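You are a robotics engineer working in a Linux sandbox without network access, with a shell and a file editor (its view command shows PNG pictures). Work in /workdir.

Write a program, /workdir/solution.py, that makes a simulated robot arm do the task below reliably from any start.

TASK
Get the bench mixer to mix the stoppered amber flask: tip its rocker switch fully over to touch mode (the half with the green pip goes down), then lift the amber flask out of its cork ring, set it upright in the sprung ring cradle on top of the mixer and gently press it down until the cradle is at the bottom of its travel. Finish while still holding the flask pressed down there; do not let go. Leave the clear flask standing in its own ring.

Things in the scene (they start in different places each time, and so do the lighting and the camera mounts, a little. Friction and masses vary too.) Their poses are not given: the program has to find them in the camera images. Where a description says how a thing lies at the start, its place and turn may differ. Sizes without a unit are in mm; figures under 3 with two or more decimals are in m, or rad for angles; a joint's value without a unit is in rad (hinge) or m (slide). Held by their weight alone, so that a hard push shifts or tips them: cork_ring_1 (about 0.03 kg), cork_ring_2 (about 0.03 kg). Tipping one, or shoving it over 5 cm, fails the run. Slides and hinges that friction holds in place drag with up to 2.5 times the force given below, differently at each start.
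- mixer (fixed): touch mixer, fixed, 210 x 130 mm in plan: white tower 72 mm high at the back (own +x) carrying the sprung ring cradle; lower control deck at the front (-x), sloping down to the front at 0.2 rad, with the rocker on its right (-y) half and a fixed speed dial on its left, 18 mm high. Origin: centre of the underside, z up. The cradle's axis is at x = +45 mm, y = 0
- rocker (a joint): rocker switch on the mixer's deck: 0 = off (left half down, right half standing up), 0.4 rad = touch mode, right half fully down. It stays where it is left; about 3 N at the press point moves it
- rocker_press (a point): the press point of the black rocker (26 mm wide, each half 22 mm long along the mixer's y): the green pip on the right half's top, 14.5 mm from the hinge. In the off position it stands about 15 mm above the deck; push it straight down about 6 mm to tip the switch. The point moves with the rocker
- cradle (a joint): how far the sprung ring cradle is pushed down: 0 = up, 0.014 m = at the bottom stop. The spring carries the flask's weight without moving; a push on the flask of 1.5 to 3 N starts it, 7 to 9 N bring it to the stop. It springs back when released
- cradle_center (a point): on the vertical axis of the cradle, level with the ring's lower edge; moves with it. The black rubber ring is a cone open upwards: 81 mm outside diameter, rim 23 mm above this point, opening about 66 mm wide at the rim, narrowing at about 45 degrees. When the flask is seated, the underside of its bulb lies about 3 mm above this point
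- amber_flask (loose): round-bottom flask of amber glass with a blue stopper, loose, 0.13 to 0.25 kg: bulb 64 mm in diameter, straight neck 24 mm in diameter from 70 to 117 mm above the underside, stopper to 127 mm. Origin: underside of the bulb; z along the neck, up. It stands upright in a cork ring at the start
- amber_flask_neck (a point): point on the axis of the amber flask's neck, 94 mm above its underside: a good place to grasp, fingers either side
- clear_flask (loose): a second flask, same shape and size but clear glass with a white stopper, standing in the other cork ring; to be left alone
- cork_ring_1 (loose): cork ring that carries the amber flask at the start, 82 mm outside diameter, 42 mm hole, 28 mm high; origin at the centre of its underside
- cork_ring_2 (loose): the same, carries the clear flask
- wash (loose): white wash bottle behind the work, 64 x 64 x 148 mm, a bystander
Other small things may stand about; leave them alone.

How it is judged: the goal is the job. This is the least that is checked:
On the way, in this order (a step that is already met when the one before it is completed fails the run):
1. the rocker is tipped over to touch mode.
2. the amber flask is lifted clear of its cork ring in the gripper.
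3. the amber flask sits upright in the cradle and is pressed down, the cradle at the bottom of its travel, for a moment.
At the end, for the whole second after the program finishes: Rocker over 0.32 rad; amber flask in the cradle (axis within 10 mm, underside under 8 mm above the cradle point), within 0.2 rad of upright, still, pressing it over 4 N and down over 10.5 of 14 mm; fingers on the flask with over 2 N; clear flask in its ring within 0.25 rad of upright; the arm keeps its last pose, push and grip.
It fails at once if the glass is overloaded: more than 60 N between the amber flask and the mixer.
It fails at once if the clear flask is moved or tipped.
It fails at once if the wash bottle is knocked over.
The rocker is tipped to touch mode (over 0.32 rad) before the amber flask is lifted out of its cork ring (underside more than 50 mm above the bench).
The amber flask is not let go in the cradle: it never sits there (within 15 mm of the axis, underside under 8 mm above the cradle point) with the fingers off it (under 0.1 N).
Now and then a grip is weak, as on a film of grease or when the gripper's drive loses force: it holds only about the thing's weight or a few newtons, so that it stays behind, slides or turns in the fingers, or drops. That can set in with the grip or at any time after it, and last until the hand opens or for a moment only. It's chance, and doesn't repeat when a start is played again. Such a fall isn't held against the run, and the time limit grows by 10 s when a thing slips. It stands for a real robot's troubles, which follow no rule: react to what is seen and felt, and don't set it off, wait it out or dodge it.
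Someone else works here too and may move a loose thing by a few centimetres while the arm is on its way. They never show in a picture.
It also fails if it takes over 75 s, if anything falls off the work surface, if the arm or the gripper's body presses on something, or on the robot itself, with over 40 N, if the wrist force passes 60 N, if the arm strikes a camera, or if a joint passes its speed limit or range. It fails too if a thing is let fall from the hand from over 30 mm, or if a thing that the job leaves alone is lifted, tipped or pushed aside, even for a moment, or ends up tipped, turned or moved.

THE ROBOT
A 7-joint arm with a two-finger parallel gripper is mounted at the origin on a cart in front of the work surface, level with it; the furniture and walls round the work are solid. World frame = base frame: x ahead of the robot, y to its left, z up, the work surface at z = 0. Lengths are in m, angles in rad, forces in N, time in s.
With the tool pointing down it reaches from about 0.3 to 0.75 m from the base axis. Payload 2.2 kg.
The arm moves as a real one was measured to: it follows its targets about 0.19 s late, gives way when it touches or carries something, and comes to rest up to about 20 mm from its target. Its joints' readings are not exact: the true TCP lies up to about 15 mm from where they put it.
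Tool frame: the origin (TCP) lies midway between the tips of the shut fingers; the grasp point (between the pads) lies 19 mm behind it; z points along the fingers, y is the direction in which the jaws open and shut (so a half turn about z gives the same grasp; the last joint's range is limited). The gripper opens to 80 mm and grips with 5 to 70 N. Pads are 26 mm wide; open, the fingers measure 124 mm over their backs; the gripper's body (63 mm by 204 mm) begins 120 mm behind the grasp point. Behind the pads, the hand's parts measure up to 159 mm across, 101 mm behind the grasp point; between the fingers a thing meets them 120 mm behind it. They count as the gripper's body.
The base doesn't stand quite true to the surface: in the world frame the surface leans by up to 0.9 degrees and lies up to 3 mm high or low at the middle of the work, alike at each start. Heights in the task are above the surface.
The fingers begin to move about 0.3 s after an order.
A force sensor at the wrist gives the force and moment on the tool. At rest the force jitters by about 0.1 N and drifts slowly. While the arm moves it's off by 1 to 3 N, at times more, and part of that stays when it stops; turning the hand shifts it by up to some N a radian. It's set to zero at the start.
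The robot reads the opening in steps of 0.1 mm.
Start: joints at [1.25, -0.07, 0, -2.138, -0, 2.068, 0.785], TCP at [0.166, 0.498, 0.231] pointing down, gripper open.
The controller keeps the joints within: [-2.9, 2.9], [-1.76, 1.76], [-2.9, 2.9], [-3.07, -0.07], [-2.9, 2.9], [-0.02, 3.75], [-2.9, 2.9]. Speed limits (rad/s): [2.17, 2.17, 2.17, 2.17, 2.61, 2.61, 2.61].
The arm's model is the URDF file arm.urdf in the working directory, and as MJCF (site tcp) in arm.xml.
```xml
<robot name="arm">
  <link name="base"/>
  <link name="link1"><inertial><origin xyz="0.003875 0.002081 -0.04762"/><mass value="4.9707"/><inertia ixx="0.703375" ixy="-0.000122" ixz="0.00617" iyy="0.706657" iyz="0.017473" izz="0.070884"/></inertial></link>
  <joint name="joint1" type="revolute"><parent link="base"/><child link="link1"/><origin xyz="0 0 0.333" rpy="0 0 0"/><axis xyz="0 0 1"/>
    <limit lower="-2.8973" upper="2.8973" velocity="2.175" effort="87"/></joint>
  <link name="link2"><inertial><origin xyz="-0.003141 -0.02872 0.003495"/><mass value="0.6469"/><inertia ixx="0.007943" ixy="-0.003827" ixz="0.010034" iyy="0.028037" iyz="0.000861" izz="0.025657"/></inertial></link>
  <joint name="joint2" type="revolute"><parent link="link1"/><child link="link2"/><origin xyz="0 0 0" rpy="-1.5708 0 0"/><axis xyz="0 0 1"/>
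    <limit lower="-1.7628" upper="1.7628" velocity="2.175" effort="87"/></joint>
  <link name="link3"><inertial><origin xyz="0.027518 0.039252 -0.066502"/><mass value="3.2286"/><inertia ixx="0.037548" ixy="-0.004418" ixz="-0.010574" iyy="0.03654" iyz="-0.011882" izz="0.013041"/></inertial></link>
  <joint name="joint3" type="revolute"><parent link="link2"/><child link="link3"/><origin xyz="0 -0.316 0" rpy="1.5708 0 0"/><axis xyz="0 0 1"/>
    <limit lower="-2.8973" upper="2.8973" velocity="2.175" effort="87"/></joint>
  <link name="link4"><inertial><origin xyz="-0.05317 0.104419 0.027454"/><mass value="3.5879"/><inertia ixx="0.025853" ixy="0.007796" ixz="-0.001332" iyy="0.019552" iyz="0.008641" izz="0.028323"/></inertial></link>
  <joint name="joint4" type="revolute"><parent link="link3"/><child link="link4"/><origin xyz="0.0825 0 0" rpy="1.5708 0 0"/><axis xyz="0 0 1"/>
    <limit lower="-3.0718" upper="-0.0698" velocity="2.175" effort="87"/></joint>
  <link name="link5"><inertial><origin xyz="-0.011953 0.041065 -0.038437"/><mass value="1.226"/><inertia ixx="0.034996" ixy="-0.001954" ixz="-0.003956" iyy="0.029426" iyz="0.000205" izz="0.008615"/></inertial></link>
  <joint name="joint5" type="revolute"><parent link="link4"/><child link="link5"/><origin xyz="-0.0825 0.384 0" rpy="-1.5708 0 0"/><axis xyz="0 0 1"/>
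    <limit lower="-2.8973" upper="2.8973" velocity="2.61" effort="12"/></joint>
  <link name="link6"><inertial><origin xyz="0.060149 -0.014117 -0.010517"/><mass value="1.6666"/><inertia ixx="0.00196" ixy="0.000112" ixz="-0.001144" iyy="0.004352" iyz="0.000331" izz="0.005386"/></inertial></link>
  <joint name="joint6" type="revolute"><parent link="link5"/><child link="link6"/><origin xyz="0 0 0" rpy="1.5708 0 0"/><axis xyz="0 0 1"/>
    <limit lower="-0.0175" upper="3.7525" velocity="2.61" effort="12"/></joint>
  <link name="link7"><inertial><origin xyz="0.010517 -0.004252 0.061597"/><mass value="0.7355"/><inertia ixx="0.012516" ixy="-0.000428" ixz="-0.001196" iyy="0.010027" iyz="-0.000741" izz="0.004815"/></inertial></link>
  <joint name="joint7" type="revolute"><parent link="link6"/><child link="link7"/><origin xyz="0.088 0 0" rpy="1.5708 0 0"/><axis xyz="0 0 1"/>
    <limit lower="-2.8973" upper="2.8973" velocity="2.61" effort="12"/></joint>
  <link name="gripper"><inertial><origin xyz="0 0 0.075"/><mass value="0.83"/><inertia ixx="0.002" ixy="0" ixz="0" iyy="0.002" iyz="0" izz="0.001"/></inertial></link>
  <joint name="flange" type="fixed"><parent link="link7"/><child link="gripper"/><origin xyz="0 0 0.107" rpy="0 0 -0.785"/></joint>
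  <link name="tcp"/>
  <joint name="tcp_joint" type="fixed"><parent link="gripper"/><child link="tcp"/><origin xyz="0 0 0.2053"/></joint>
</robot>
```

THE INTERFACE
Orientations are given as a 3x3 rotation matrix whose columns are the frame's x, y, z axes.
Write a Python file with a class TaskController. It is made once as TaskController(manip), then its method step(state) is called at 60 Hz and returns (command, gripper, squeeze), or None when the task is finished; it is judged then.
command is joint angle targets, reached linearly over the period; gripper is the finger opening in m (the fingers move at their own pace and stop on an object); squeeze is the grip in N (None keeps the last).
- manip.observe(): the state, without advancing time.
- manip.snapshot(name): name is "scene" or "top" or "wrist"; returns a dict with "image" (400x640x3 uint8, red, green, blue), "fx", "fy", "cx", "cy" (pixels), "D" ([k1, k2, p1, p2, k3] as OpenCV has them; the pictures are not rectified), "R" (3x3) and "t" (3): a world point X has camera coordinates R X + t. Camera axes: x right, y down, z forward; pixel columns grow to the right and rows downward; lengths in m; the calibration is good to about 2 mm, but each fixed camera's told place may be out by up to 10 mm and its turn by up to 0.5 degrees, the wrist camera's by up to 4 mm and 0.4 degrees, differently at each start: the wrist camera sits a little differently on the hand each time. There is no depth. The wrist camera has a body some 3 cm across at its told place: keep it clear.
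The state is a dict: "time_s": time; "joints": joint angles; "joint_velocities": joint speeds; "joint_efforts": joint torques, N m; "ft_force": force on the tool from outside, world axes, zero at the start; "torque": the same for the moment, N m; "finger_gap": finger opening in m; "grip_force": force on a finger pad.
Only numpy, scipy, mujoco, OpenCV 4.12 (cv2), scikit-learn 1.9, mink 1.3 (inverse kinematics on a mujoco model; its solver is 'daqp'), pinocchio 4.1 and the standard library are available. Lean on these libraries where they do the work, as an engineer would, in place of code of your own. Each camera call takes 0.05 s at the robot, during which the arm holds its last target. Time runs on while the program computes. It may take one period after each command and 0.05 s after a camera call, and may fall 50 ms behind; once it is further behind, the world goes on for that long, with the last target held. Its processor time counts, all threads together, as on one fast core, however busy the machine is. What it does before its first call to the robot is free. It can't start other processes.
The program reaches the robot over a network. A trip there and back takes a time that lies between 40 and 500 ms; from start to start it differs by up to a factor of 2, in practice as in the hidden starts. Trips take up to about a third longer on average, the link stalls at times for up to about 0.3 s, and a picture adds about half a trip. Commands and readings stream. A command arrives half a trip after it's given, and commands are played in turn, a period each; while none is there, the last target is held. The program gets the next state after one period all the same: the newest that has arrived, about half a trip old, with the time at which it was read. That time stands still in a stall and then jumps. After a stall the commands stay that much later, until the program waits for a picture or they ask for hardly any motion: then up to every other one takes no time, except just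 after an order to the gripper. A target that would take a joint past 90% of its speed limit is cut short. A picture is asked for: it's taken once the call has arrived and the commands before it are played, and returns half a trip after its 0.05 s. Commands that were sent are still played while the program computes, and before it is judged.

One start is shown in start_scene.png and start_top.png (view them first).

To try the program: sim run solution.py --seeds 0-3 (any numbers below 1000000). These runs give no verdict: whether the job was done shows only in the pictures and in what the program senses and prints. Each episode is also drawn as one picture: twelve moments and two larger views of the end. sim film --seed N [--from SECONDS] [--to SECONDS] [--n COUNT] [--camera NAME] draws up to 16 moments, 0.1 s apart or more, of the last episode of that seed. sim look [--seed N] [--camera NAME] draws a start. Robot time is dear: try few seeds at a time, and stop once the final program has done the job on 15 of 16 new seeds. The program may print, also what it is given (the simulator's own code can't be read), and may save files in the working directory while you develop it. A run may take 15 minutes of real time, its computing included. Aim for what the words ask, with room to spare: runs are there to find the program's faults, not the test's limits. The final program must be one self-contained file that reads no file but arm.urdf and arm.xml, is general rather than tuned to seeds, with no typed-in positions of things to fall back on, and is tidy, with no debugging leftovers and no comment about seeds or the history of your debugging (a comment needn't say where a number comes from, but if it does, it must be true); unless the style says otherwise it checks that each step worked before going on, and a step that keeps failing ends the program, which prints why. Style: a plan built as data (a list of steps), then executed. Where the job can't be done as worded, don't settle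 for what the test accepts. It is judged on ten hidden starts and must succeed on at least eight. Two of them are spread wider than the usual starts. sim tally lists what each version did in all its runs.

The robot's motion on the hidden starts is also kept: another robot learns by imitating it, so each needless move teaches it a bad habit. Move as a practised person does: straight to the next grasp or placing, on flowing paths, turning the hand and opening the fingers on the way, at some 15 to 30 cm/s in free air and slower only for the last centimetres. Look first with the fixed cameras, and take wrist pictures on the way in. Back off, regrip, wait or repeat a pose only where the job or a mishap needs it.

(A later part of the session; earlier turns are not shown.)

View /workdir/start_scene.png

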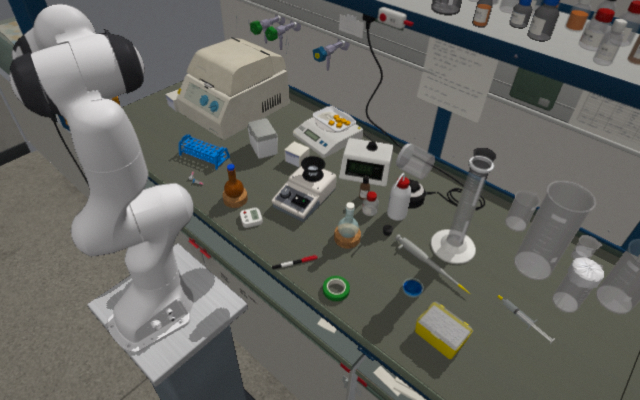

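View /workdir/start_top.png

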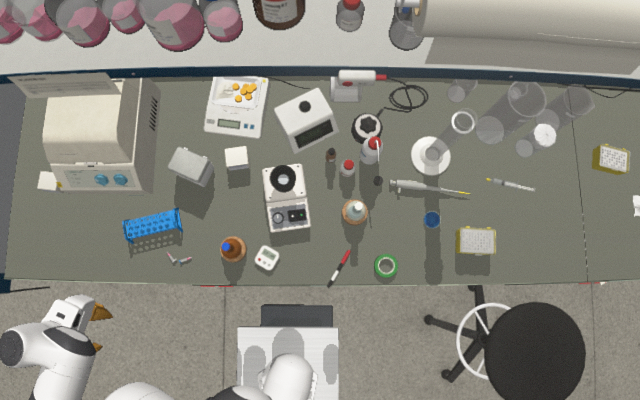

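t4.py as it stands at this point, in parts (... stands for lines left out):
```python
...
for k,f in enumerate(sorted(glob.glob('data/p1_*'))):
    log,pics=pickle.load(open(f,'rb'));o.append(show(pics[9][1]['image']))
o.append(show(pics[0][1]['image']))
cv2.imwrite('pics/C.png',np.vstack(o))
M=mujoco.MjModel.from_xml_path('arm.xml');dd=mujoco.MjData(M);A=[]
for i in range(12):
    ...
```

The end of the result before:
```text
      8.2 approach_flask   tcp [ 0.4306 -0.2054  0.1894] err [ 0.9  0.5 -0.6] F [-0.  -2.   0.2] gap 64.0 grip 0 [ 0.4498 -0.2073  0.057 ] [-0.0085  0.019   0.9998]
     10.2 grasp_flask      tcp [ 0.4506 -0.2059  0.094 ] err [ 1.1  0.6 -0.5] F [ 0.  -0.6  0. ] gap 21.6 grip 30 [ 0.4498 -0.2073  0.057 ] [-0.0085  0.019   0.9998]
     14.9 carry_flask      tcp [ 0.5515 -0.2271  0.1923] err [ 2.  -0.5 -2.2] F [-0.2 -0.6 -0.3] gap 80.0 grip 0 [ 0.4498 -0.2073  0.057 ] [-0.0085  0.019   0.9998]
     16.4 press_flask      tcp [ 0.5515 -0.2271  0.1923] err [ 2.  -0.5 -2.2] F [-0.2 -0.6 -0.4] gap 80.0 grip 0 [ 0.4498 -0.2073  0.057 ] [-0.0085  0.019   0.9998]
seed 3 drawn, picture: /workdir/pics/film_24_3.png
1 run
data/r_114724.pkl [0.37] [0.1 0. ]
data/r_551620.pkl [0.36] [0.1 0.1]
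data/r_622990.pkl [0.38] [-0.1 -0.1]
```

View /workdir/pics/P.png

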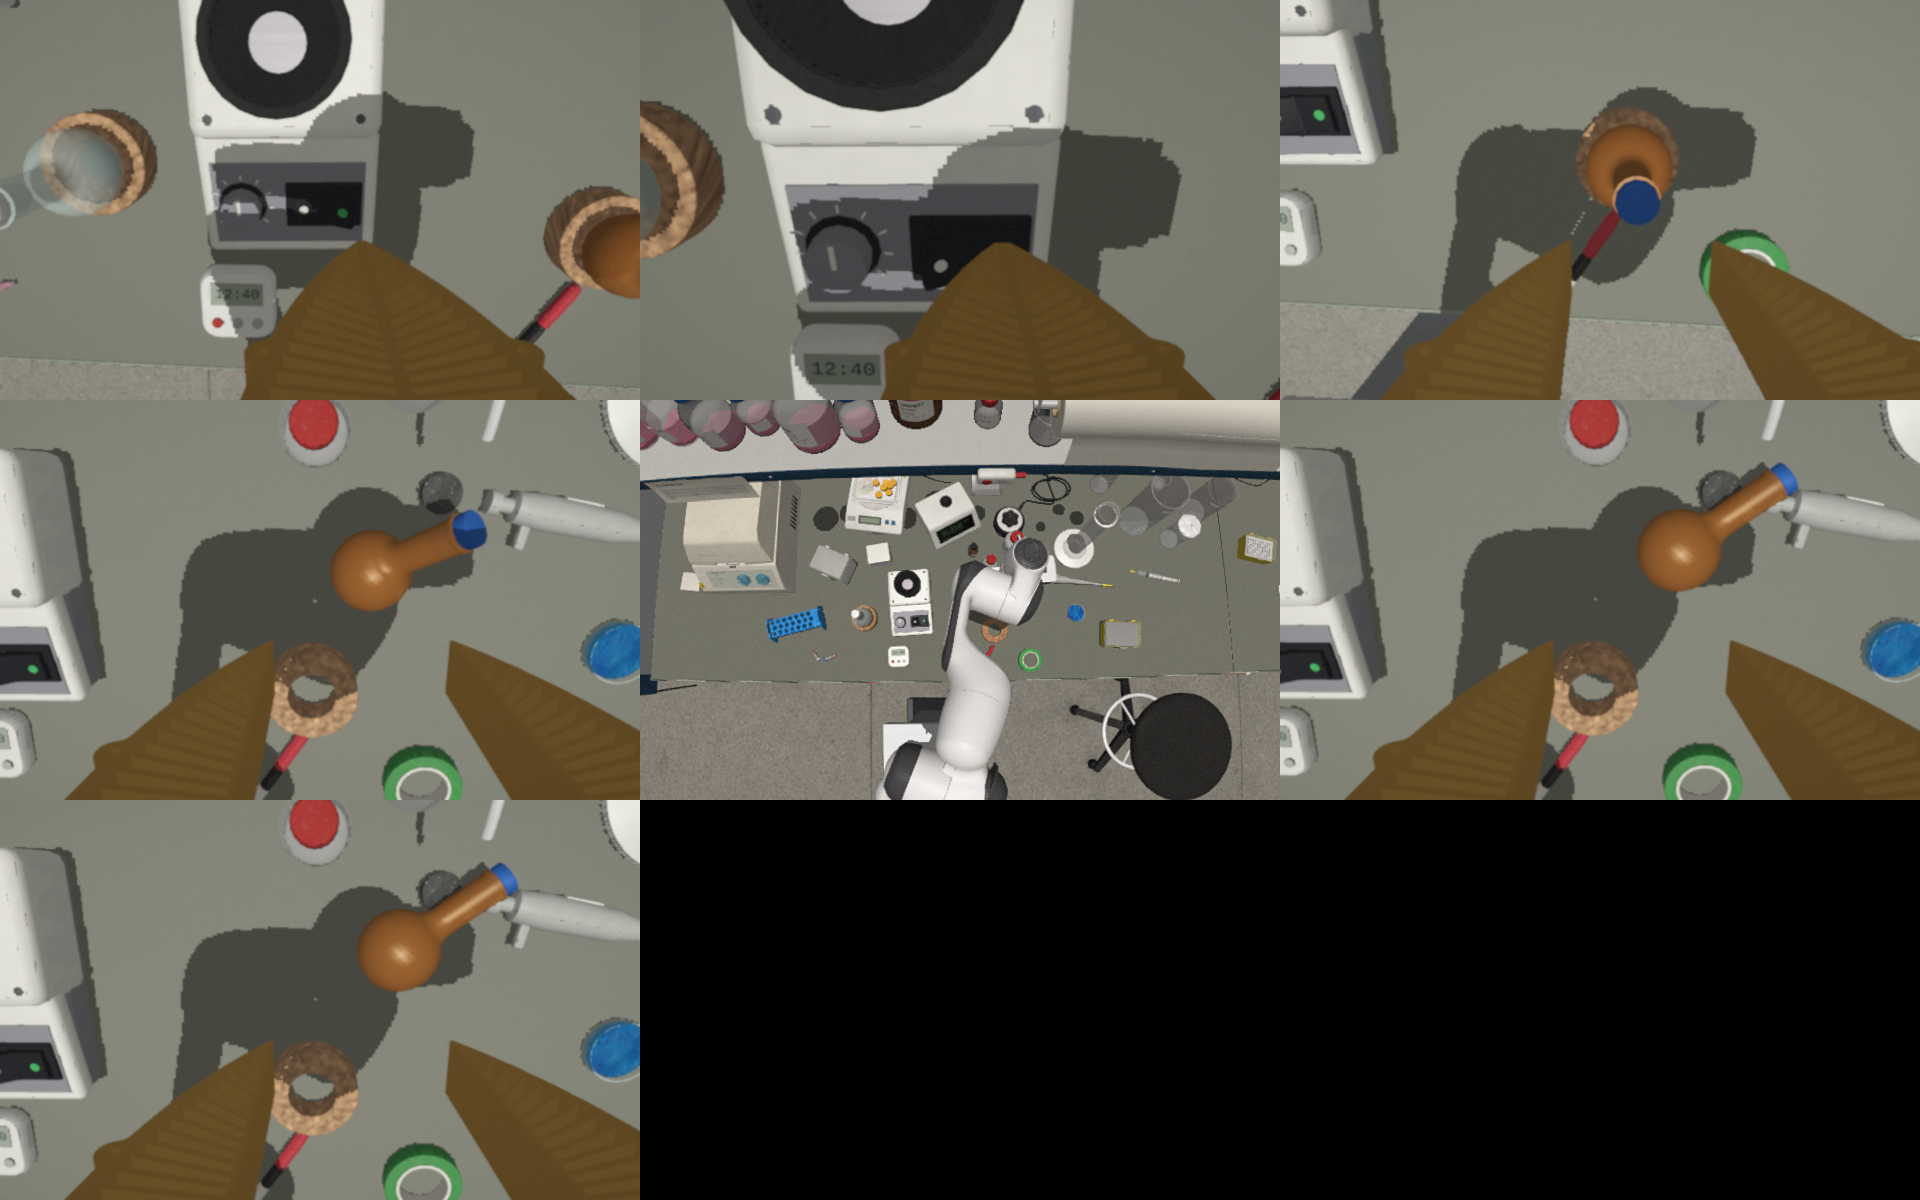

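```bash
cd /workdir; cp solution.py v1.py; cat > solution.py <<'E'
"""Switch the bench mixer to touch mode, then press the amber flask into its cradle.

The job is the list PLAN near the end of this file. Each step checks its own result; when one
fails, its remedy names the steps to insert and the place at which to take the plan up again.

The top camera gives rough places. Each target is then measured with the wrist camera from just
above it, where the errors of the joint readings are the same for the look and for the touch.
"""
from collections import Counter, deque, namedtuple

import cv2
import mink
import mujoco
import numpy as np
from scipy.ndimage import uniform_filter1d
from scipy.optimize import least_squares
from scipy.spatial.transform import Rotation

cv2.setNumThreads(1)
DT = 1 / 60
UP = np.array([0.0, 0.0, 1.0])

# The mixer. "Rim" is the centre of the cradle's upper edge, with the cradle up.
RIM_RADIUS, RIM_HEIGHT = 0.0405, 0.124
PIP_FROM_RIM = np.array([-0.113, -0.040, -0.062])  # in the mixer's axes, rocker off
CRADLE_TRAVEL = 0.014

# The flask. "Bulb" is the centre of its bulb.
BULB_RADIUS = 0.032
BULB_TO_STOPPER = 0.093
BULB_IN_CORK = 0.052  # height above the bench when it stands in its ring
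BULB_OVER_RIM = 0.012  # height above the rim when it sits in the cradle
CORK_RADIUS, CORK_HEIGHT = 0.041, 0.028

# The hand.
PAD_DEPTH = 0.019
TIP_CORNERS = np.array([0.0126, 0.0, -0.0042])  # tool frame: midway between the corners the camera sees
OPEN, AJAR, SHUT = 0.064, 0.048, 0.0
NECK_GAP = (0.016, 0.027)  # the opening reads within this when the neck is held
LIGHT_GRIP, FIRM_GRIP = 30.0, 65.0
MAX_LEAN = 0.58  # of the hand from the vertical
TRAVEL_HEIGHT = 0.19  # the fingertips clear the standing flasks

ROCKER_FORCE = 10.0
CRADLE_FORCE = (11.0, 16.0)


class StepFailed(Exception):
    """A step did not achieve what it is for."""


class FlaskLying(StepFailed):
    """The flask leans too far to be set upright with one grasp."""


def norm(v):
    return np.linalg.norm(v, axis=-1)


def unit(v):
    return v / norm(v)[..., None]


def smoothstep(u):
    u = np.clip(u, 0, 1)
    return u * u * (3 - 2 * u)


def tilt(axis):
    return np.arccos(np.clip(axis[2], -1, 1))


def swing(start, end):
    """The smallest rotation that takes one direction to another."""
    return Rotation.align_vectors(end, start)[0].as_matrix()


def pointing_down(yaw):
    return Rotation.from_euler("z", yaw).as_matrix() @ np.diag([1.0, -1.0, -1.0])


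# ------------------------------------------------------------------------------------ vision

Mixer = namedtuple("Mixer", "rim pip yaw")
Flask = namedtuple("Flask", "bulb axis")
Blob = namedtuple("Blob", "centre area mask")


class View:
    """A white-balanced picture and its camera. Differences of `log` channels ignore shadows."""

    def __init__(self, shot, shift=0.0):
        image = shot["image"].astype(np.float32)
        grey = image[::8, ::8].reshape(-1, 3)
        grey = grey[(grey.min(1) > 0.6 * grey.max(1)) & (grey.max(1) > 20)]
        self.image = image / np.median(grey / grey.mean(1, keepdims=True), axis=0)
        self.log = cv2.split(cv2.log(cv2.GaussianBlur(self.image, (3, 3), 0.7) + 4))
        self.K = np.array([[shot["fx"], 0, shot["cx"]], [0, shot["fy"], shot["cy"]], [0, 0, 1]])
        self.D = np.asarray(shot["D"], float)
        self.R = np.asarray(shot["R"])
        self.eye = self.R.T @ (shift - np.asarray(shot["t"]))
        self.clear = np.zeros(image.shape[:2], np.uint8)
        self.clear[3:-3, 3:-3] = 1

    def hide_fingers(self, tcp, tool, gap):
        profile = [(-0.001, 0.0), (0.003, 0.0), (0.026, -0.035), (0.042, -0.09), (-0.001, -0.09)]
        for side in (-1, 1):
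            corners = np.array([(x, side * (gap / 2 + y), z) for y, z in profile for x in (-0.013, 0.013)])
            cv2.fillConvexPoly(self.clear, cv2.convexHull(self.project(tcp + corners @ tool.T).astype(np.int32)), 0)

    def sees(self, pixels):
        index = np.clip(np.round(pixels).astype(int), 0, np.array(self.clear.shape[::-1]) - 1)
        return self.clear[index[..., 1], index[..., 0]] > 0

    def project(self, points):
        local = (np.atleast_2d(points) - self.eye) @ self.R.T
        return cv2.projectPoints(local, np.zeros(3), np.zeros(3), self.K, self.D)[0].squeeze()

    def rays(self, pixels):
        flat = cv2.undistortPoints(np.array(pixels, float).reshape(-1, 1, 2), self.K, self.D)[:, 0]
        return unit(np.c_[flat, np.ones(len(flat))] @ self.R).squeeze()

    def at_height(self, pixels, z):
        rays = self.rays(pixels)
        return self.eye + rays * (z - self.eye[2]) / rays[..., 2:]


def blobs(mask, min_area=1):
    """The connected patches of a mask, largest first."""
    _, labels, stats, centres = cv2.connectedComponentsWithStats(mask.astype(np.uint8))
    areas = stats[:, cv2.CC_STAT_AREA]
    order = [i for i in np.argsort(-areas) if i and areas[i] >= min_area]
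    return [Blob(centres[i], areas[i], labels == i) for i in order[:40]]


def outline(mask):
    contours = cv2.findContours(mask.astype(np.uint8), cv2.RETR_EXTERNAL, cv2.CHAIN_APPROX_NONE)[0]
    return np.vstack(contours)[:, 0]


def fit_round(view, pixels, smallest, largest, tolerance):
    """The cone of sight that most of the pixels lie on: its axis, its half angle and those pixels."""
    pixels = pixels[view.sees(pixels)]
    if len(pixels) < 25:
        raise StepFailed("too little of the outline is in sight")
    rays = view.rays(pixels)
    triples = rays[np.random.default_rng(0).integers(len(rays), size=(500, 3))]
    triples = triples[np.abs(np.linalg.det(triples)) > 1e-7]
    axes = np.linalg.solve(triples, np.ones((len(triples), 3, 1)))[..., 0]
    halves = np.arccos(np.minimum(1 / norm(axes), 1))
    agree = np.abs(np.arccos(np.clip(unit(axes) @ rays.T, -1, 1)) - halves[:, None]) < tolerance
    agree = agree[(halves > smallest) & (halves < largest)]
    if not len(agree) or agree.sum(1).max() < 25:
        raise StepFailed("no round outline of the right size is in sight")
    inliers = agree[agree.sum(1).argmax()]
    axis = np.linalg.lstsq(rays[inliers], np.ones(inliers.sum()), rcond=None)[0]
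    return unit(axis), np.arccos(1 / norm(axis)), pixels[inliers]


def wrist_camera_shift(view, tcp, tool, gap):
    """How far the wrist camera sits from its told place, in its own axes, going by the open fingertips."""
    corners = []
    for side in (-1, 1):
        x, y = view.project(tcp + tool @ (TIP_CORNERS + [0, side * gap / 2, 0])).astype(int) - 25
        patch = cv2.resize(view.image[y:y + 50, x:x + 50], None, fx=4, fy=4, interpolation=cv2.INTER_CUBIC)
        r, g, b = cv2.split(cv2.GaussianBlur(patch, (0, 0), 2))
        found = blobs(np.minimum(g - b, 2 * (r - g)) > 0.3 * g, 500)
        if not found:
            return np.zeros(3)
        finger = np.argwhere(found[0].mask)[:, ::-1]
        corner = finger[np.argsort(finger @ [0.6 * side, 1])[:16]].mean(0)
        corners.append((corner + 0.5) / 4 - 0.5 + [x, y])
    rays = view.rays(corners)
    rays /= (rays @ view.R[2])[:, None]
    seen = view.eye + rays.mean(0) * gap / norm(rays[0] - rays[1])
    shift = view.R @ (tcp + tool @ TIP_CORNERS - seen)
    return shift if norm(shift) < 0.008 else np.zeros(3)


def mixer_from_rim(view, rim):
    """Complete the mixer's pose with the green pip that lies at the right distance from the cradle."""
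    r, g, b = view.log
    green = g - np.maximum(r, b)
    candidates = []
    for blob in blobs((green > 0.14) & (g > np.log(32))):
        pip = view.at_height(blob.centre, rim[2] + PIP_FROM_RIM[2])
        size = np.sqrt(blob.area) * norm(pip - view.eye) / view.K[0, 0]
        if 0.002 < size < 0.018 and abs(norm(pip - rim) - norm(PIP_FROM_RIM)) < 0.012:
            candidates.append((green[blob.mask].sum(), pip))
    if not candidates:
        raise StepFailed("the rocker's green pip is not in sight")
    pip = max(candidates, key=lambda candidate: candidate[0])[1]
    return Mixer(rim, pip, np.angle(complex(*(pip - rim)[:2]) / complex(*PIP_FROM_RIM[:2])))


def spot_mixer(view):
    """Rough pose from the top camera: the cradle is a dark ring, light both inside and outside."""
    radius = np.hypot(*np.mgrid[-20:21, -20:21]) * (view.eye[2] - RIM_HEIGHT) / view.K[0, 0]

    def band(inner, outer):
        kernel = ((radius >= inner) & (radius < outer)).astype(np.float32)
        return cv2.filter2D(view.log[1], -1, kernel / kernel.sum())

    score = np.minimum(band(0, 0.012), band(0.044, 0.052)) - band(0.022, 0.036)
    if score.max() < 0.55:
        raise StepFailed("the mixer's cradle is not in sight")
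    peak = max(blobs(score > 0.7 * score.max()), key=lambda blob: score[blob.mask].max())
    return mixer_from_rim(view, view.at_height(peak.centre, RIM_HEIGHT))


def measure_mixer(view, rough):
    """Exact pose from the wrist camera: the size of the cradle's rim gives the distance."""
    turn = np.linspace(0, 2 * np.pi, 180, endpoint=False)
    spokes = np.c_[np.cos(turn), np.sin(turn), np.zeros_like(turn)]
    rim = rough.rim
    for reach in (0.036, 0.005):
        points = rim + spokes[:, None] * (RIM_RADIUS + np.linspace(-reach, reach, 73))[:, None]
        lines = view.project(points.reshape(-1, 3)).reshape(len(turn), -1, 2).astype(np.float32)
        shade = np.sqrt(cv2.remap(view.image, lines, None, cv2.INTER_LINEAR, borderMode=cv2.BORDER_REPLICATE))
        rise = shade[:, 4:, 1] - shade[:, :-4, 1]
        edges = lines[np.arange(len(turn)), rise.argmax(1) + 2][rise.max(1) > 0.5]
        half = RIM_RADIUS / norm(rim - view.eye)
        axis, half, edges = fit_round(view, edges, 0.85 * half, 1.15 * half, 0.005)
        rim = least_squares(lambda centre, pixels: norm(view.at_height(pixels, centre[2]) - centre) - RIM_RADIUS,
                            view.eye + axis * RIM_RADIUS / np.tan(half), args=(edges,), method="lm").x
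    if norm(rim - rough.rim) > 0.06:
        raise StepFailed("the cameras disagree about the cradle")
    return mixer_from_rim(view, rim)


def flask_parts(view):
    """The patch of amber glass and the patch of blue stopper that touches it."""
    r, g, b = view.log
    amber = (r - g > 0.32) & (r - g < 0.95) & (g - b > 0.15) & (r - g > 0.55 * (g - b)) & (view.clear > 0)
    stoppers = blobs((b - g > 0.3) & (b - g - 0.25 * (g - r) > 0.26), 10)
    for glass in blobs(cv2.morphologyEx(amber.astype(np.uint8), cv2.MORPH_CLOSE, np.ones((3, 3))), 60):
        border = cv2.dilate(glass.mask.astype(np.uint8), np.ones((21, 21))) > 0
        for stopper in stoppers:
            if stopper.area > 0.02 * glass.area and (stopper.mask & border).any():
                return glass, stopper
    raise StepFailed("the amber flask is not in sight")


def spot_flask(view):
    """Rough place of the flask, standing or lying, from any camera."""
    glass, stopper = flask_parts(view)
    depth = cv2.distanceTransform((glass.mask | stopper.mask).astype(np.uint8), cv2.DIST_L2, 5)
    widest = np.argwhere(depth > 0.6 * depth.max()).mean(0)[::-1]
    bulb = view.at_height(widest, BULB_IN_CORK)
    under_stopper = view.at_height(stopper.centre, BULB_IN_CORK + BULB_TO_STOPPER) - BULB_TO_STOPPER * UP
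    return Flask(under_stopper if norm(under_stopper - bulb) < 0.025 else bulb, UP)


def measure_flask(view):
    """Exact pose from the wrist camera: the bulb's size gives the distance, the stopper the axis."""
    glass, stopper = flask_parts(view)
    to_bulb, half, edges = fit_round(view, outline(glass.mask), 0.06, 0.15, 0.003)
    outward = unit(edges - view.project(view.eye + to_bulb))
    lines = (edges[:, None] + outward[:, None] * np.linspace(-3, 3, 25)[:, None]).astype(np.float32)
    colours = cv2.remap(view.image, lines, None, cv2.INTER_CUBIC, borderMode=cv2.BORDER_REPLICATE)
    edges = lines[np.arange(len(lines)), norm(colours[:, 6:] - colours[:, :-6]).argmax(1) + 3]
    to_bulb, half, _ = fit_round(view, edges, 0.9 * half, 1.1 * half, 0.0015)
    bulb = view.eye + to_bulb * BULB_RADIUS / np.sin(half)

    # The stopper is where its line of sight lies a neck's length from the bulb. That is poorly
    # defined for a flask lying on the bench, whose stopper's height is known instead.
    lying = view.at_height(stopper.centre, bulb[2] - 0.017) - bulb
    if bulb[2] < BULB_RADIUS + 0.013 and abs(norm(lying) - BULB_TO_STOPPER) < 0.008:
        return Flask(bulb, unit(lying))
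    ray = view.rays(stopper.centre)
    across = view.eye + ray * (ray @ (bulb - view.eye)) - bulb
    return Flask(bulb, unit(across - ray * np.sqrt(max(BULB_TO_STOPPER ** 2 - across @ across, 0))))


def measure_cork(view, rough):
    """Where the bulb would sit in the empty cork ring that lies near `rough`."""
    r, g, b = view.log
    cork = (r - g > 0.12) & (r - g < 0.34) & (g - b > 0.1) & (view.clear > 0)
    middle = rough[2] - BULB_IN_CORK + CORK_HEIGHT / 2
    for blob in blobs(cv2.morphologyEx(cork.astype(np.uint8), cv2.MORPH_OPEN, np.ones((5, 5))), 1500):
        centre = view.at_height(blob.centre, middle)
        if norm((centre - rough)[:2]) < 0.07:
            half = CORK_RADIUS / norm(centre - view.eye)
            axis = fit_round(view, outline(blob.mask), 0.98 * half, 1.12 * half, 0.008)[0]
            return np.r_[view.at_height(view.project(view.eye + axis), middle)[:2], rough[2]]
    raise StepFailed("the empty cork ring is not in sight")


# ------------------------------------------------------------------------------------ motion

def timed_path(points, speed, final_speed, min_time, blend=0.07, accel=0.9, final_stretch=0.018):
    """One point per period along a polyline with rounded corners."""
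    points = np.array(points)
    u = np.linspace(0, 1, 30)[:, None]
    curve = [points[:1]]
    for i in range(1, len(points) - 1):
        ends = []
        for j in (i - 1, i + 1):
            leg = points[j] - points[i]
            share = 0.7 if j in (0, len(points) - 1) else 0.5
            ends.append(points[i] + leg * min(share, blend / (norm(leg) + 1e-9)))
        curve.append((1 - u) ** 2 * ends[0] + 2 * u * (1 - u) * points[i] + u ** 2 * ends[1])
    curve = np.vstack(curve + [points[-1:]])
    arc = np.r_[0, np.cumsum(norm(np.diff(curve, axis=0)) + 1e-9)]
    done = np.linspace(0, arc[-1], 400)
    left = arc[-1] - done
    v = np.minimum(np.sqrt(2 * accel * np.minimum(done, left)).clip(max=speed),
                   np.sqrt(final_speed ** 2 + accel * (left - final_stretch).clip(min=0)))
    t = np.r_[0, np.cumsum(2 * np.diff(done) / (v[1:] + v[:-1]))]
    t *= max(1, min_time / t[-1])
    along = np.interp(np.arange(-5 * DT, t[-1] + 6 * DT, DT), t, done)
    path = np.column_stack([np.interp(along, arc, axis) for axis in curve.T])
    return uniform_filter1d(path, 11, axis=0, mode="nearest")


class Arm:
    """Turns a goal pose and a push into joint targets. Its motions are generators, a period per yield.

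    The joints are pulled to their targets by soft springs. The constants describe these as seen in
    the arm's own readings, and the targets are set off by the stretch that the motion needs.
    """
    JOINT_STIFFNESS = np.diag([40.0, 30, 50, 25, 35, 25, 10])
    JOINT_DAMPING = np.diag([4.0, 6, 5, 5, 3, 2, 1])
    FLANGE_STIFFNESS = np.diag([400.0, 400, 400, 15, 15, 15])
    FLANGE_DAMPING = np.diag([37.0, 37, 37, 2, 2, 2])
    FRICTION = np.array([0.88, 0.95, 0.0, 0.87, 0.6, 0.58, 0.35])  # joint 3 is kept still
    SAG_TORQUE = np.array([0.05, -1.7, 0.15, 1.62, 0.0, 0.4, 0.0])

    def __init__(self):
        self.model = mujoco.MjModel.from_xml_path("arm.xml")
        self.data = mujoco.MjData(self.model)
        self.config = mink.Configuration(self.model)
        self.reach = mink.FrameTask("tcp", "site", position_cost=1.0, orientation_cost=0.3)
        self.posture = mink.PostureTask(self.model, cost=np.array([0, 0, 0.02, 0, 0, 0, 0]))
        self.limits = [mink.ConfigurationLimit(self.model, gain=0.1, min_distance_from_limits=0.1)]
        self.opening, self.squeeze = OPEN, LIGHT_GRIP
        self.push = 0.0  # downward force to exert
        self.trim = np.zeros(3)  # sideways force that cancels what the model misses
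        self.speed_cap = np.inf
        self.sliding, self.friction = np.zeros(7), np.zeros(7)
        self.forces = deque(maxlen=6)
        self.recent_goals = deque(maxlen=60)

    def start(self, state):
        self.sense(state)
        self.q, self.qd = np.array(state["joints"]), np.zeros(7)
        self.config.update(self.q)
        self.posture.set_target(self.q)
        self.goal, self.goal_tool = self.tcp, self.tool

    def kinematics(self, q):
        self.data.qpos[:] = q
        mujoco.mj_fwdPosition(self.model, self.data)
        return self.data.site("tcp").xpos.copy(), self.data.site("tcp").xmat.reshape(3, 3).copy()

    def sense(self, state):
        self.tcp, self.tool = self.kinematics(state["joints"])
        self.gap, self.grip = state["finger_gap"], state["grip_force"]
        self.still = np.abs(state["joint_velocities"]).max() < 0.015
        self.forces.append(state["ft_force"][2])
        self.force = np.mean(self.forces)

    def command(self):
        self.recent_goals.append(self.goal)
        self.reach.set_target(mink.SE3.from_rotation_and_translation(mink.SO3.from_matrix(self.goal_tool), self.goal))
        rate = mink.solve_ik(self.config, [self.reach, self.posture], DT, "daqp", damping=1e-5, limits=self.limits)
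        rate /= max(1, np.abs(rate).max() / 1.4)
        self.config.integrate_inplace(rate, DT)

        qdd = 900 * (self.config.q - self.q) - 45 * self.qd
        self.qd = self.qd + qdd * DT
        self.q = self.q + self.qd * DT
        self.sliding = np.clip(self.sliding + rate * DT / 0.0015, -1, 1)
        self.friction += 0.25 * (self.FRICTION * self.sliding - self.friction)

        self.kinematics(self.q)
        flange, tip, inertial = np.zeros((6, 7)), np.zeros((3, 7)), np.zeros(7)
        mujoco.mj_jacBody(self.model, self.data, flange[:3], flange[3:], self.model.body("gripper").id)
        mujoco.mj_jacSite(self.model, self.data, tip, None, self.model.site("tcp").id)
        mujoco.mj_mulM(self.model, self.data, inertial, qdd)
        stiffness = self.JOINT_STIFFNESS + flange.T @ self.FLANGE_STIFFNESS @ flange
        damping = self.JOINT_DAMPING + flange.T @ self.FLANGE_DAMPING @ flange
        torque = self.SAG_TORQUE + self.friction + inertial + damping @ self.qd + tip.T @ (self.trim - self.push * UP)
        return self.q + np.linalg.solve(stiffness, torque), self.opening, self.squeeze

    def hold_course(self):
        """Trim away the sideways distance from the path. The readings are late, so any recent goal counts."""
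        errors = np.array(self.recent_goals) - self.tcp
        self.trim = np.clip(self.trim + 900 * DT * errors[norm(errors).argmin()] * [1, 1, 0], -3, 3)

    def relax(self, push=0.0):
        self.push += 0.15 * (push - self.push)
        self.trim = 0.95 * self.trim

    def move(self, points, tool=None, speed=0.28, final_speed=0.28, watch=None):
        """Move through the points, turning on the way. Returns whether the move was cut short.

        watch(seconds_left) is called each period; a true answer brakes the arm along its path.
        """
        first = self.goal_tool
        turn = np.zeros(3) if tool is None else Rotation.from_matrix(tool @ first.T).as_rotvec()
        path = timed_path([self.goal, *points], speed, final_speed, norm(turn) / 0.8)
        last = len(path) - 1
        at, pace, braking, self.speed_cap = 0.0, 1.0, False, np.inf
        while at < last and pace > 0:
            if watch is None:
                self.relax()
            elif not braking:
                braking = bool(watch((last - at) * DT))
            planned = norm(path[int(at) + 1] - path[int(at)]) / DT
            wanted = 0.0 if braking else min(1.0, self.speed_cap / (planned + 1e-9))
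            pace = np.clip(wanted, pace - 0.1, pace + 0.1)
            at = min(at + pace, last)
            self.goal = np.array([np.interp(at, np.arange(len(path)), axis) for axis in path.T])
            self.goal_tool = Rotation.from_rotvec(turn * smoothstep(1.1 * at / last)).as_matrix() @ first
            yield
        return braking

    def wait(self, seconds, until=lambda: False):
        """Hold the pose. Returns whether the condition came true in time."""
        for _ in range(round(seconds / DT)):
            if until():
                return True
            yield
        return False


def grasp_pose(flask, yaw):
    """TCP and tool axes for a grasp on the neck, the hand as nearly in line with it as it can lean."""
    bulb, axis = flask
    if tilt(axis) < 0.35:
        # The tips end just above the bulb's shoulder, which can then bear the push.
        return bulb + 0.038 * axis, swing(UP, axis) @ pointing_down(yaw)
    heading = unit(axis * [1, 1, 0])
    lean = min(tilt(axis), MAX_LEAN) if tilt(axis) < 1.5 else 0.3
    back = np.cos(lean) * UP + np.sin(lean) * heading
    facing = heading if heading @ bulb > 0 else -heading
    tool = swing(UP, back) @ pointing_down(np.arctan2(facing[1], facing[0]))
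    neck = bulb + 0.063 * axis
    room_below = neck[2] - (bulb[2] - BULB_RADIUS) - 0.009
    return neck - min(PAD_DEPTH, room_below) * back, tool


def upright_tool(held, yaw, max_lean=np.pi):
    """Tool axes that bring a held flask (given in the tool frame) as near to upright as the lean allows."""
    level = pointing_down(yaw)
    turn = Rotation.from_matrix(swing(level @ held.axis, UP)).as_rotvec()
    return Rotation.from_rotvec(turn * min(1, max_lean / (norm(turn) + 1e-9))).as_matrix() @ level


# ----------------------------------------------------------------------------------- the job

# When a step fails, the steps of its remedy are done and the plan goes on from `resume`.
Step = namedtuple("Step", "name remedy resume tries")
PLAN = [
    Step("survey", remedy=[], resume="survey", tries=3),
    Step("approach_rocker", remedy=["back_off"], resume="approach_rocker", tries=3),
    Step("press_rocker", remedy=["back_off"], resume="approach_rocker", tries=3),
    Step("approach_flask", remedy=["search_flask"], resume="approach_flask", tries=4),
    Step("grasp_flask", remedy=["let_go", "back_off"], resume="approach_flask", tries=4),
    Step("carry_to_cradle", remedy=["recover_slip"], resume="grasp_flask", tries=5),
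    Step("press_flask", remedy=["reseat_flask"], resume="press_flask", tries=4),
]
# A fallen flask is first propped up in its cork ring, where it can be grasped afresh.
STAND_UP = Step("stand_up", remedy=["find_cork", "approach_flask", "pick_up", "prop_in_cork", "let_go", "back_off"],
                resume="approach_flask", tries=4)


class TaskController:
    def __init__(self, manip):
        self.manip = manip
        self.arm = Arm()
        self.running = None
        self.camera_shift = np.zeros(3)
        self.mixer = self.flask = None
        self.held = None  # the flask in the tool frame
        self.cork = None  # where the bulb sits in the amber flask's ring
        self.zero = 0.0  # the force reading with the hand free and empty

    def step(self, state):
        if self.running is None:
            self.arm.start(state)
            self.running = self.execute()
        self.arm.sense(state)
        try:
            next(self.running)
        except StopIteration:
            return None
        return self.arm.command()

    def execute(self):
        names = [step.name for step in PLAN]
        failures = Counter()
        index = 0
        while index < len(PLAN):
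            try:
                yield from self.perform(names[index])
                index += 1
            except StepFailed as why:
                step = STAND_UP if isinstance(why, FlaskLying) else PLAN[index]
                failures[step.name] += 1
                if failures[step.name] == step.tries:
                    print(f"Giving up: {step.name} failed {step.tries} times: {why}")
                    return
                print(f"{names[index]}: {why}")
                yield from self.remedy(step.remedy)
                index = names.index(step.resume)
        print(f"Done: mixer in touch mode, flask held down with {self.arm.force - self.zero:.1f} N")

    def remedy(self, names):
        for name in names:
            try:
                yield from self.perform(name)
            except StepFailed as why:
                print(f"{name}: {why}")
                return

    def perform(self, name):
        yield from getattr(self, name)() or ()

    # Senses

    def look(self, camera="wrist"):
        arm = self.arm
        shot = self.manip.snapshot(camera)
        arm.sense(self.manip.observe())
        if camera != "wrist":
            return View(shot)
        view = View(shot, self.camera_shift)
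        view.hide_fingers(arm.tcp, arm.tool, arm.gap)
        return view

    def felt(self):
        return self.arm.force - self.zero

    def holding(self):
        return self.arm.opening == SHUT and NECK_GAP[0] < self.arm.gap < NECK_GAP[1]

    def in_hand(self, flask):
        return Flask((flask.bulb - self.arm.tcp) @ self.arm.tool, flask.axis @ self.arm.tool)

    def spot_flask_in(self, cameras):
        for camera in cameras:
            try:
                return spot_flask(self.look(camera))
            except StepFailed:
                continue
        raise StepFailed("no camera sees the amber flask")

    # Steps of the plan

    def survey(self):
        top = self.look("top")
        self.mixer = spot_mixer(top)
        try:
            self.flask = spot_flask(top)
        except StepFailed:
            self.flask = self.spot_flask_in(["scene"])
        self.camera_shift = wrist_camera_shift(self.look(), self.arm.tcp, self.arm.tool, self.arm.gap)

    def approach_rocker(self):
        tool = pointing_down(self.mixer.yaw)
        self.arm.opening = SHUT
        yield from self.arm.move([np.r_[self.mixer.pip[:2], TRAVEL_HEIGHT - 0.01] + 0.025 * tool[:, 0]], tool)
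        self.mixer = measure_mixer(self.look(), self.mixer)

    def press_rocker(self):
        """The flat tips meet the rocker's raised corner 6 mm above the pip, and end at the pip's height."""
        arm, pip = self.arm, self.mixer.pip
        tool = pointing_down(self.mixer.yaw)
        spot = pip - 0.003 * tool[:, 0]
        free = [arm.force]

        def watch(seconds_left):
            if arm.tcp[2] > pip[2] + 0.012:
                arm.hold_course()
                free.append(arm.force)
                self.zero = np.median(free)
            arm.push = 3 * max(0, 1 - seconds_left / 0.2)
            return self.felt() > ROCKER_FORCE

        yield from arm.move([spot + 0.05 * UP, spot - 0.002 * UP], tool, speed=0.2, final_speed=0.035, watch=watch)
        firm = 0
        for _ in range(round(3 / DT)):
            if arm.push < ROCKER_FORCE:
                arm.push += 20 * DT
            elif self.felt() < ROCKER_FORCE:
                arm.push += 3 * DT
            firm = firm + 1 if self.felt() > ROCKER_FORCE and arm.still else 0
            if firm == 3:
                break
            yield
        else:
            raise StepFailed("the fingers met no firm stop")
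        along, across, height = (arm.tcp - pip) @ tool * [1, 1, -1]
        if abs(along) > 0.009 or abs(across) > 0.006 or not -0.005 < height < 0.0035:
            raise StepFailed(f"the fingers stopped {np.round(1e3 * (arm.tcp - pip))} mm from a tipped rocker")

    def approach_flask(self):
        arm = self.arm
        bulb, axis = self.flask
        tool = pointing_down(self.mixer.yaw)
        above = bulb + 0.04 * axis - 0.02 * tool[:, 0]
        above[2] = max(TRAVEL_HEIGHT, bulb[2] + BULB_TO_STOPPER + 0.04)

        def watch(_):
            arm.relax()
            if arm.push < 1:
                arm.opening = OPEN

        yield from arm.move([np.r_[arm.goal[:2], max(above[2], arm.goal[2])], above], tool, watch=watch)
        self.measure_resting_flask = None
        self.flask = measure_flask(self.look())
        if self.cork is None:
            self.cork = self.flask.bulb
        for _ in range(10):
            if self.flask.bulb[2] > self.cork[2] - 0.01:
                return
            before, self.flask = self.flask, measure_flask(self.look())
            if norm(self.flask.bulb - before.bulb) < 0.003 and norm(self.flask.axis - before.axis) < 0.03:
                return
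        raise StepFailed("the flask keeps rolling")

    def grasp_flask(self):
        if tilt(self.flask.axis) > 2 * MAX_LEAN:
            raise FlaskLying("the flask is lying down")
        yield from self.pick_up()

    def pick_up(self):
        arm = self.arm
        tcp, tool = grasp_pose(self.flask, self.mixer.yaw)
        upright = tilt(self.flask.axis) < 0.35
        lead_in = min(0.07, 0.75 * abs((tcp - arm.goal) @ tool[:, 2]))
        free = [arm.force]
        arm.squeeze = LIGHT_GRIP if upright else FIRM_GRIP
        if not upright:
            arm.opening = AJAR
        closing_time = 0.45 if arm.opening == OPEN else 0.2

        def watch(seconds_left):
            arm.hold_course()
            free.append(arm.force)
            self.zero = np.median(free[-40:])
            if seconds_left < closing_time:
                arm.opening = SHUT
            return self.felt() > 6

        if (yield from arm.move([tcp - lead_in * tool[:, 2], tcp], tool, speed=0.18, final_speed=0.06, watch=watch)):
            raise StepFailed("the fingers met something on the way down")
        seen = measure_flask(self.look()) if upright else self.flask  # while the fingers close
        yield from arm.wait(2.5, lambda: arm.grip > 0.9 * arm.squeeze or arm.gap < NECK_GAP[0])
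        if not self.holding() or arm.grip < 0.5 * arm.squeeze:
            raise StepFailed(f"no firm hold on the neck: {1e3 * arm.gap:.0f} mm, {arm.grip:.0f} N")
        self.flask = seen
        bulb, axis = self.in_hand(seen)
        if upright and norm(bulb[:2]) > 0.009:
            raise StepFailed("the flask is no longer where it stood")
        self.held = Flask(bulb * [1, 0, 1], unit(axis * [1, 0, 1]))  # the jaws centre it

    def carry_to_cradle(self):
        """One arc from the ring down to the cradle's stop, feeling the grip all the way."""
        arm, rim = self.arm, self.mixer.rim
        tool = upright_tool(self.held, self.mixer.yaw)
        seat = rim + BULB_OVER_RIM * UP - tool @ self.held.bulb
        start, gap, grip = arm.goal, arm.gap, arm.squeeze
        over = seat + 0.055 * UP
        slipped = False

        def watch(_):
            nonlocal slipped
            slipped = slipped or arm.grip < 0.6 * grip or abs(arm.gap - gap) > 0.00045
            if not self.holding() or (slipped and norm((arm.goal - start)[:2]) < 0.01 < norm((seat - start)[:2])):
                return True
            if slipped:
                arm.squeeze = FIRM_GRIP
            if norm((arm.goal - seat)[:2]) > 0.03:
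                return arm.relax(push=-1.9)
            if slipped:
                arm.speed_cap = 0.07
            return self.lower_into_cradle(seat)

        route = [np.r_[start[:2], over[2]], over] if norm(seat - start) > 0.04 else []
        yield from arm.move(route + [seat - CRADLE_TRAVEL * UP], tool, final_speed=0.03, watch=watch)
        if not self.holding():
            raise StepFailed("the flask slipped out of the fingers")
        if norm((arm.goal - seat)[:2]) > 0.03:
            raise StepFailed("the grip is giving way")

    def lower_into_cradle(self, seat):
        """Match the push to the cradle's spring. True once the cradle's stop is felt."""
        arm = self.arm
        arm.push = np.interp(seat[2] - arm.goal[2], [-0.002, 0.002, CRADLE_TRAVEL], [-1.9, 3.0, 10.0])
        return self.felt() > CRADLE_FORCE[0]

    def press_flask(self):
        arm = self.arm
        steady = 0
        for period in range(round(4 / DT)):
            pressing = CRADLE_FORCE[0] < self.felt() < CRADLE_FORCE[1]
            if period * DT > 0.3 and steady == 0:
                arm.push = np.clip(arm.push + 1.5 * DT * (np.mean(CRADLE_FORCE) - self.felt()), -12, 18)
            steady = steady + 1 if pressing and arm.still else 0
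            if steady == 10 or not self.holding():
                break
            yield
        if not self.holding():
            raise StepFailed("the flask slipped out of the fingers")
        self.flask = measure_flask(self.look())
        miss = self.flask.bulb - self.mixer.rim - (BULB_OVER_RIM - CRADLE_TRAVEL) * UP
        if norm(miss[:2]) > 0.008 or miss[2] > 0.007 or tilt(self.flask.axis) > 0.12:
            raise StepFailed(f"the flask is {np.round(1e3 * miss)} mm off and leans {tilt(self.flask.axis):.2f} rad")
        yield from arm.wait(0.1)
        if self.felt() < CRADLE_FORCE[0] - 1 or arm.grip < 3:
            raise StepFailed(f"the push is {self.felt():.1f} N and the grip {arm.grip:.1f} N")

    # Remedies

    def back_off(self):
        arm = self.arm
        clear = arm.goal - 0.05 * arm.goal_tool[:, 2]
        yield from arm.move([clear, np.r_[clear[:2], max(clear[2], TRAVEL_HEIGHT)]])

    def let_go(self):
        arm = self.arm
        arm.opening = max(arm.opening, AJAR)
        if not (yield from arm.wait(2.5, lambda: arm.gap > AJAR - 0.012)):
            raise StepFailed("the fingers don't open")

    def search_flask(self):
        arm = self.arm
        yield from arm.move([np.r_[arm.goal[:2] - 0.03 * arm.goal_tool[:2, 0], TRAVEL_HEIGHT + 0.1]])
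        self.flask = self.spot_flask_in(["wrist", "top", "scene"])

    def recover_slip(self):
        """Put back a flask that still hangs in the fingers; go after one that has left them."""
        arm, stood = self.arm, self.flask.bulb
        try:
            self.flask = measure_flask(self.look())
        except StepFailed:
            if self.holding():
                self.flask = Flask(arm.tcp + arm.tool @ self.held.bulb, arm.tool @ self.held.axis)
            else:
                arm.opening = OPEN
                yield from self.search_flask()
        if self.holding():
            if norm(stood - self.flask.bulb) > 0.004:
                yield from self.set_down([arm.goal + stood - self.flask.bulb])
            yield from self.let_go()
            if tilt(self.flask.axis) < 0.3:
                arm.push = 0.0
                self.flask = measure_flask(self.look())
                return
            yield from self.back_off()
        yield from self.approach_flask()

    def set_down(self, points, tool=None):
        def watch(seconds_left):
            self.arm.relax()
            return seconds_left < 1 and self.felt() > 5

        yield from self.arm.move(points, tool, speed=0.2, final_speed=0.05, watch=watch)

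    def find_cork(self):
        arm = self.arm
        tool = pointing_down(self.mixer.yaw)
        above = np.r_[self.cork[:2], TRAVEL_HEIGHT] - 0.02 * tool[:, 0]
        yield from arm.move([np.r_[arm.goal[:2], max(arm.goal[2], TRAVEL_HEIGHT)], above], tool)
        self.cork = measure_cork(self.look(), self.cork)

    def prop_in_cork(self):
        tool = upright_tool(self.held, self.mixer.yaw, MAX_LEAN)
        end = self.cork - tool @ self.held.bulb
        yield from self.set_down([np.r_[self.arm.goal[:2], TRAVEL_HEIGHT], np.r_[end[:2], TRAVEL_HEIGHT], end], tool)
        if not self.holding():
            raise StepFailed("the flask slipped out of the fingers")
        self.flask = Flask(self.cork, tool @ self.held.axis)

    def reseat_flask(self):
        """Ease the push, centre the flask and stand it upright, and press again, without letting go."""
        arm = self.arm
        if not self.holding():
            arm.opening = OPEN
            for name in ("back_off", "search_flask", "approach_flask", "grasp_flask", "carry_to_cradle"):
                yield from self.perform(name)
            return
        arm.squeeze = FIRM_GRIP
        self.held = self.in_hand(measure_flask(self.look()))
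        tool = swing(arm.tool @ self.held.axis, UP) @ arm.tool
        seat = self.mixer.rim + BULB_OVER_RIM * UP - tool @ self.held.bulb
        yield from arm.move([seat + 0.005 * UP], tool, speed=0.08)
        yield from arm.move([seat - CRADLE_TRAVEL * UP], speed=0.03, watch=lambda _: self.lower_into_cradle(seat))
E
sed -i '/self.measure_resting_flask = None/d' solution.py
sed -i "s/'F',a.force.round(1)/'F %.1f'%(a.force-s.zero)/; s/getattr(s,'mixer',())/(s.mixer or ())/g; s/getattr(s,'flask',())/(s.flask or ())/" devtail.py
cat > t5.py <<'E'
from solution import *
import pickle,glob,time
np.set_printoptions(precision=4,suppress=True,linewidth=200)
def T(f,*a):
    try: return f(*a)
    except StepFailed as e: return (str(e),)
for i in range(12):
    d=pickle.load(open('data/start%d.pkl'%i,'rb'));v=View(d['top']);m=spot_mixer(v);x,y=v.project(m.pip).round().astype(int);r,g,b=v.log
    print(*m,(g-np.maximum(r,b))[y,x].round(2),np.exp(g[y,x]).round(),spot_flask(v)[0],T(spot_flask,View(d['scene']))[0])
a=Arm();o=[]
for f in sorted(glob.glob('data/r_*')):
    d=pickle.load(open(f,'rb'))
    for n,c,i,step,st in d['pics']:
        if n=='wrist' and 'flask' in step:
            a.sense(st);v=View(c,d['shift']);v.hide_fingers(a.tcp,a.tool,a.gap);print(f,step,*T(measure_flask,v))
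            if '202399' in f: print('  cork',T(measure_cork,v,np.array([.4498,-.2073,.057])))
            if '551620' in f:o.append((v.image*(.5+.5*v.clear[...,None])).clip(0,255).astype(np.uint8))
cv2.imwrite('pics/C.png',np.hstack(o)[...,::-1])
log,pics=pickle.load(open('data/p1_-304.pkl','rb'));d=pickle.load(open('data/r_551620.pkl','rb'));m=Mixer(*d['mixer']);Rm=Rotation.from_euler('ZY',[m.yaw,-.2]).as_matrix()
v=View(pics[9][1],d['shift']);r,g,b=v.log;G=min(blobs(g-np.maximum(r,b)>.2,15),key=lambda q:norm(q[0]-[77,122]))[0];P=v.image[107:132,30:55,2];W=min(blobs(P>.55*P[5:-5,5:-5].max(),15),key=lambda q:norm(q[0]-12))[0]+[30,107];X=v.at_height(G,m.pip[2])
print('off angle',least_squares(lambda a:v.project(X+Rm@[0,.029*np.cos(a[0]-.2),.029*np.sin(a[0]-.2)])-W,[.2]).x)
E
python t5.py
```

View /workdir/pics/C.png

```text
[0.5488 0.0452 0.124 ] [0.4328 0.0481 0.062 ] -0.3648900922347992 0.52 114.0 [0.4693 0.2555 0.052 ] [0.463  0.2563 0.052 ]
[ 0.5438 -0.0151  0.124 ] [ 0.4525 -0.0873  0.062 ] 0.3290202466182885 0.47 106.0 [ 0.4754 -0.3041  0.052 ] the amber flask is not in sight
[0.5976 0.0438 0.124 ] [0.4824 0.0405 0.062 ] -0.31144909263596726 0.39 129.0 [ 0.5023 -0.1973  0.052 ] [ 0.4529 -0.2171  0.052 ]
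[0.5759 0.0605 0.124 ] [0.47   0.0166 0.062 ] 0.05250073045893362 0.47 115.0 [ 0.4446 -0.205   0.052 ] [ 0.4052 -0.2281  0.052 ]
[ 0.5722 -0.0764  0.124 ] [ 0.4575 -0.0808  0.062 ] -0.3017871330017192 0.55 129.0 [0.3643 0.2751 0.052 ] [0.3574 0.2746 0.052 ]
[ 0.5635 -0.035   0.124 ] [ 0.4506 -0.0566  0.062 ] -0.1516863827474488 0.57 120.0 [ 0.4875 -0.177   0.052 ] [ 0.5378 -0.1403  0.052 ]
[ 0.5441 -0.018   0.124 ] [ 0.4325 -0.0482  0.062 ] -0.0764184432189531 0.39 106.0 [ 0.508  -0.2993  0.052 ] [ 0.5162 -0.2854  0.052 ]
[ 0.6129 -0.0356  0.124 ] [ 0.5    -0.0531  0.062 ] -0.18689057617419716 0.53 115.0 [0.4069 0.1584 0.052 ] [0.3995 0.1575 0.052 ]
[0.6003 0.01   0.124 ] [ 0.5015 -0.0498  0.062 ] 0.20394336678206829 0.52 134.0 [0.4229 0.1166 0.052 ] [0.4309 0.1139 0.052 ]
[0.6198 0.0049 0.124 ] [ 0.5242 -0.055   0.062 ] 0.21937362490528306 0.49 111.0 [0.4366 0.2046 0.052 ] the amber flask is not in sight
[ 0.5595 -0.0122  0.124 ] [ 0.4457 -0.0219  0.062 ] -0.2553715318684724 0.31 108.0 [0.4649 0.2796 0.052 ] [0.4746 0.2889 0.052 ]
[0.6202 0.0306 0.124 ] [0.5076 0.031  0.062 ] -0.3436961912035389 0.45 116.0 [0.4364 0.2415 0.052 ] [0.3997 0.1917 0.052 ]
data/r_114724.pkl approach_flask [ 0.4968 -0.1872  0.0563] [-0.011   0.0212  0.9997]
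data/r_114724.pkl carry_flask [ 0.4977 -0.1877  0.0548] [-0.0038  0.0035  1.    ]
data/r_114724.pkl press_flask the amber flask is not in sight
data/r_202399.pkl approach_flask [ 0.4498 -0.2073  0.0569] [-0.0086  0.0191  0.9998]
  cork [ 0.4502 -0.2078  0.057 ]
data/r_202399.pkl carry_flask [ 0.5659 -0.25    0.0374] [ 0.3971 -0.8973 -0.1928]
  cork [ 0.4502 -0.2094  0.057 ]
data/r_202399.pkl carry_flask [ 0.5824 -0.2697  0.0387] [ 0.619  -0.5768  0.533 ]
  cork [ 0.4502 -0.2096  0.057 ]
data/r_202399.pkl press_flask [ 0.5824 -0.2696  0.0387] [ 0.6189 -0.5772  0.5328]
  cork [ 0.4503 -0.2096  0.057 ]
data/r_297193.pkl approach_flask [0.4719 0.2557 0.0527] [-0.0123 -0.0046  0.9999]
data/r_297193.pkl carry_flask [0.5559 0.0453 0.1586] [-0.0061 -0.0097  0.9999]
data/r_297193.pkl press_flask [0.554  0.0432 0.1237] [ 0.0082 -0.0137  0.9999]
data/r_551620.pkl approach_flask [ 0.4862 -0.3298  0.0566] [-0.003   0.0256  0.9997]
data/r_551620.pkl carry_flask [ 0.5608 -0.0307  0.1754] [0.1364 0.0377 0.9899]
data/r_551620.pkl press_flask [ 0.5613 -0.0299  0.1524] [0.1936 0.0606 0.9792]
data/r_622990.pkl approach_flask [ 0.5001 -0.2092  0.0557] [-0.0071  0.0238  0.9997]
data/r_622990.pkl carry_flask [0.6021 0.0402 0.1593] [-0.0044 -0.003   1.    ]
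data/r_622990.pkl press_flask [0.6008 0.039  0.1236] [ 0.0024 -0.0032  1.    ]
data/r_777694.pkl approach_flask [0.378  0.2778 0.0516] [-0.01   -0.0046  0.9999]
data/r_777694.pkl carry_flask [ 0.5914 -0.0837  0.1545] [ 0.0005 -0.0078  1.    ]
data/r_777694.pkl press_flask [ 0.5909 -0.0852  0.1221] [ 0.0064 -0.0118  0.9999]
data/r_858730.pkl approach_flask [ 0.5111 -0.308   0.0571] [-0.0076  0.023   0.9997]
data/r_858730.pkl carry_flask [ 0.5553 -0.0183  0.1572] [-0.0011 -0.01    0.9999]
data/r_858730.pkl press_flask [ 0.5561 -0.0203  0.124 ] [ 0.0085 -0.0101  0.9999]
off angle [-0.0189]
```

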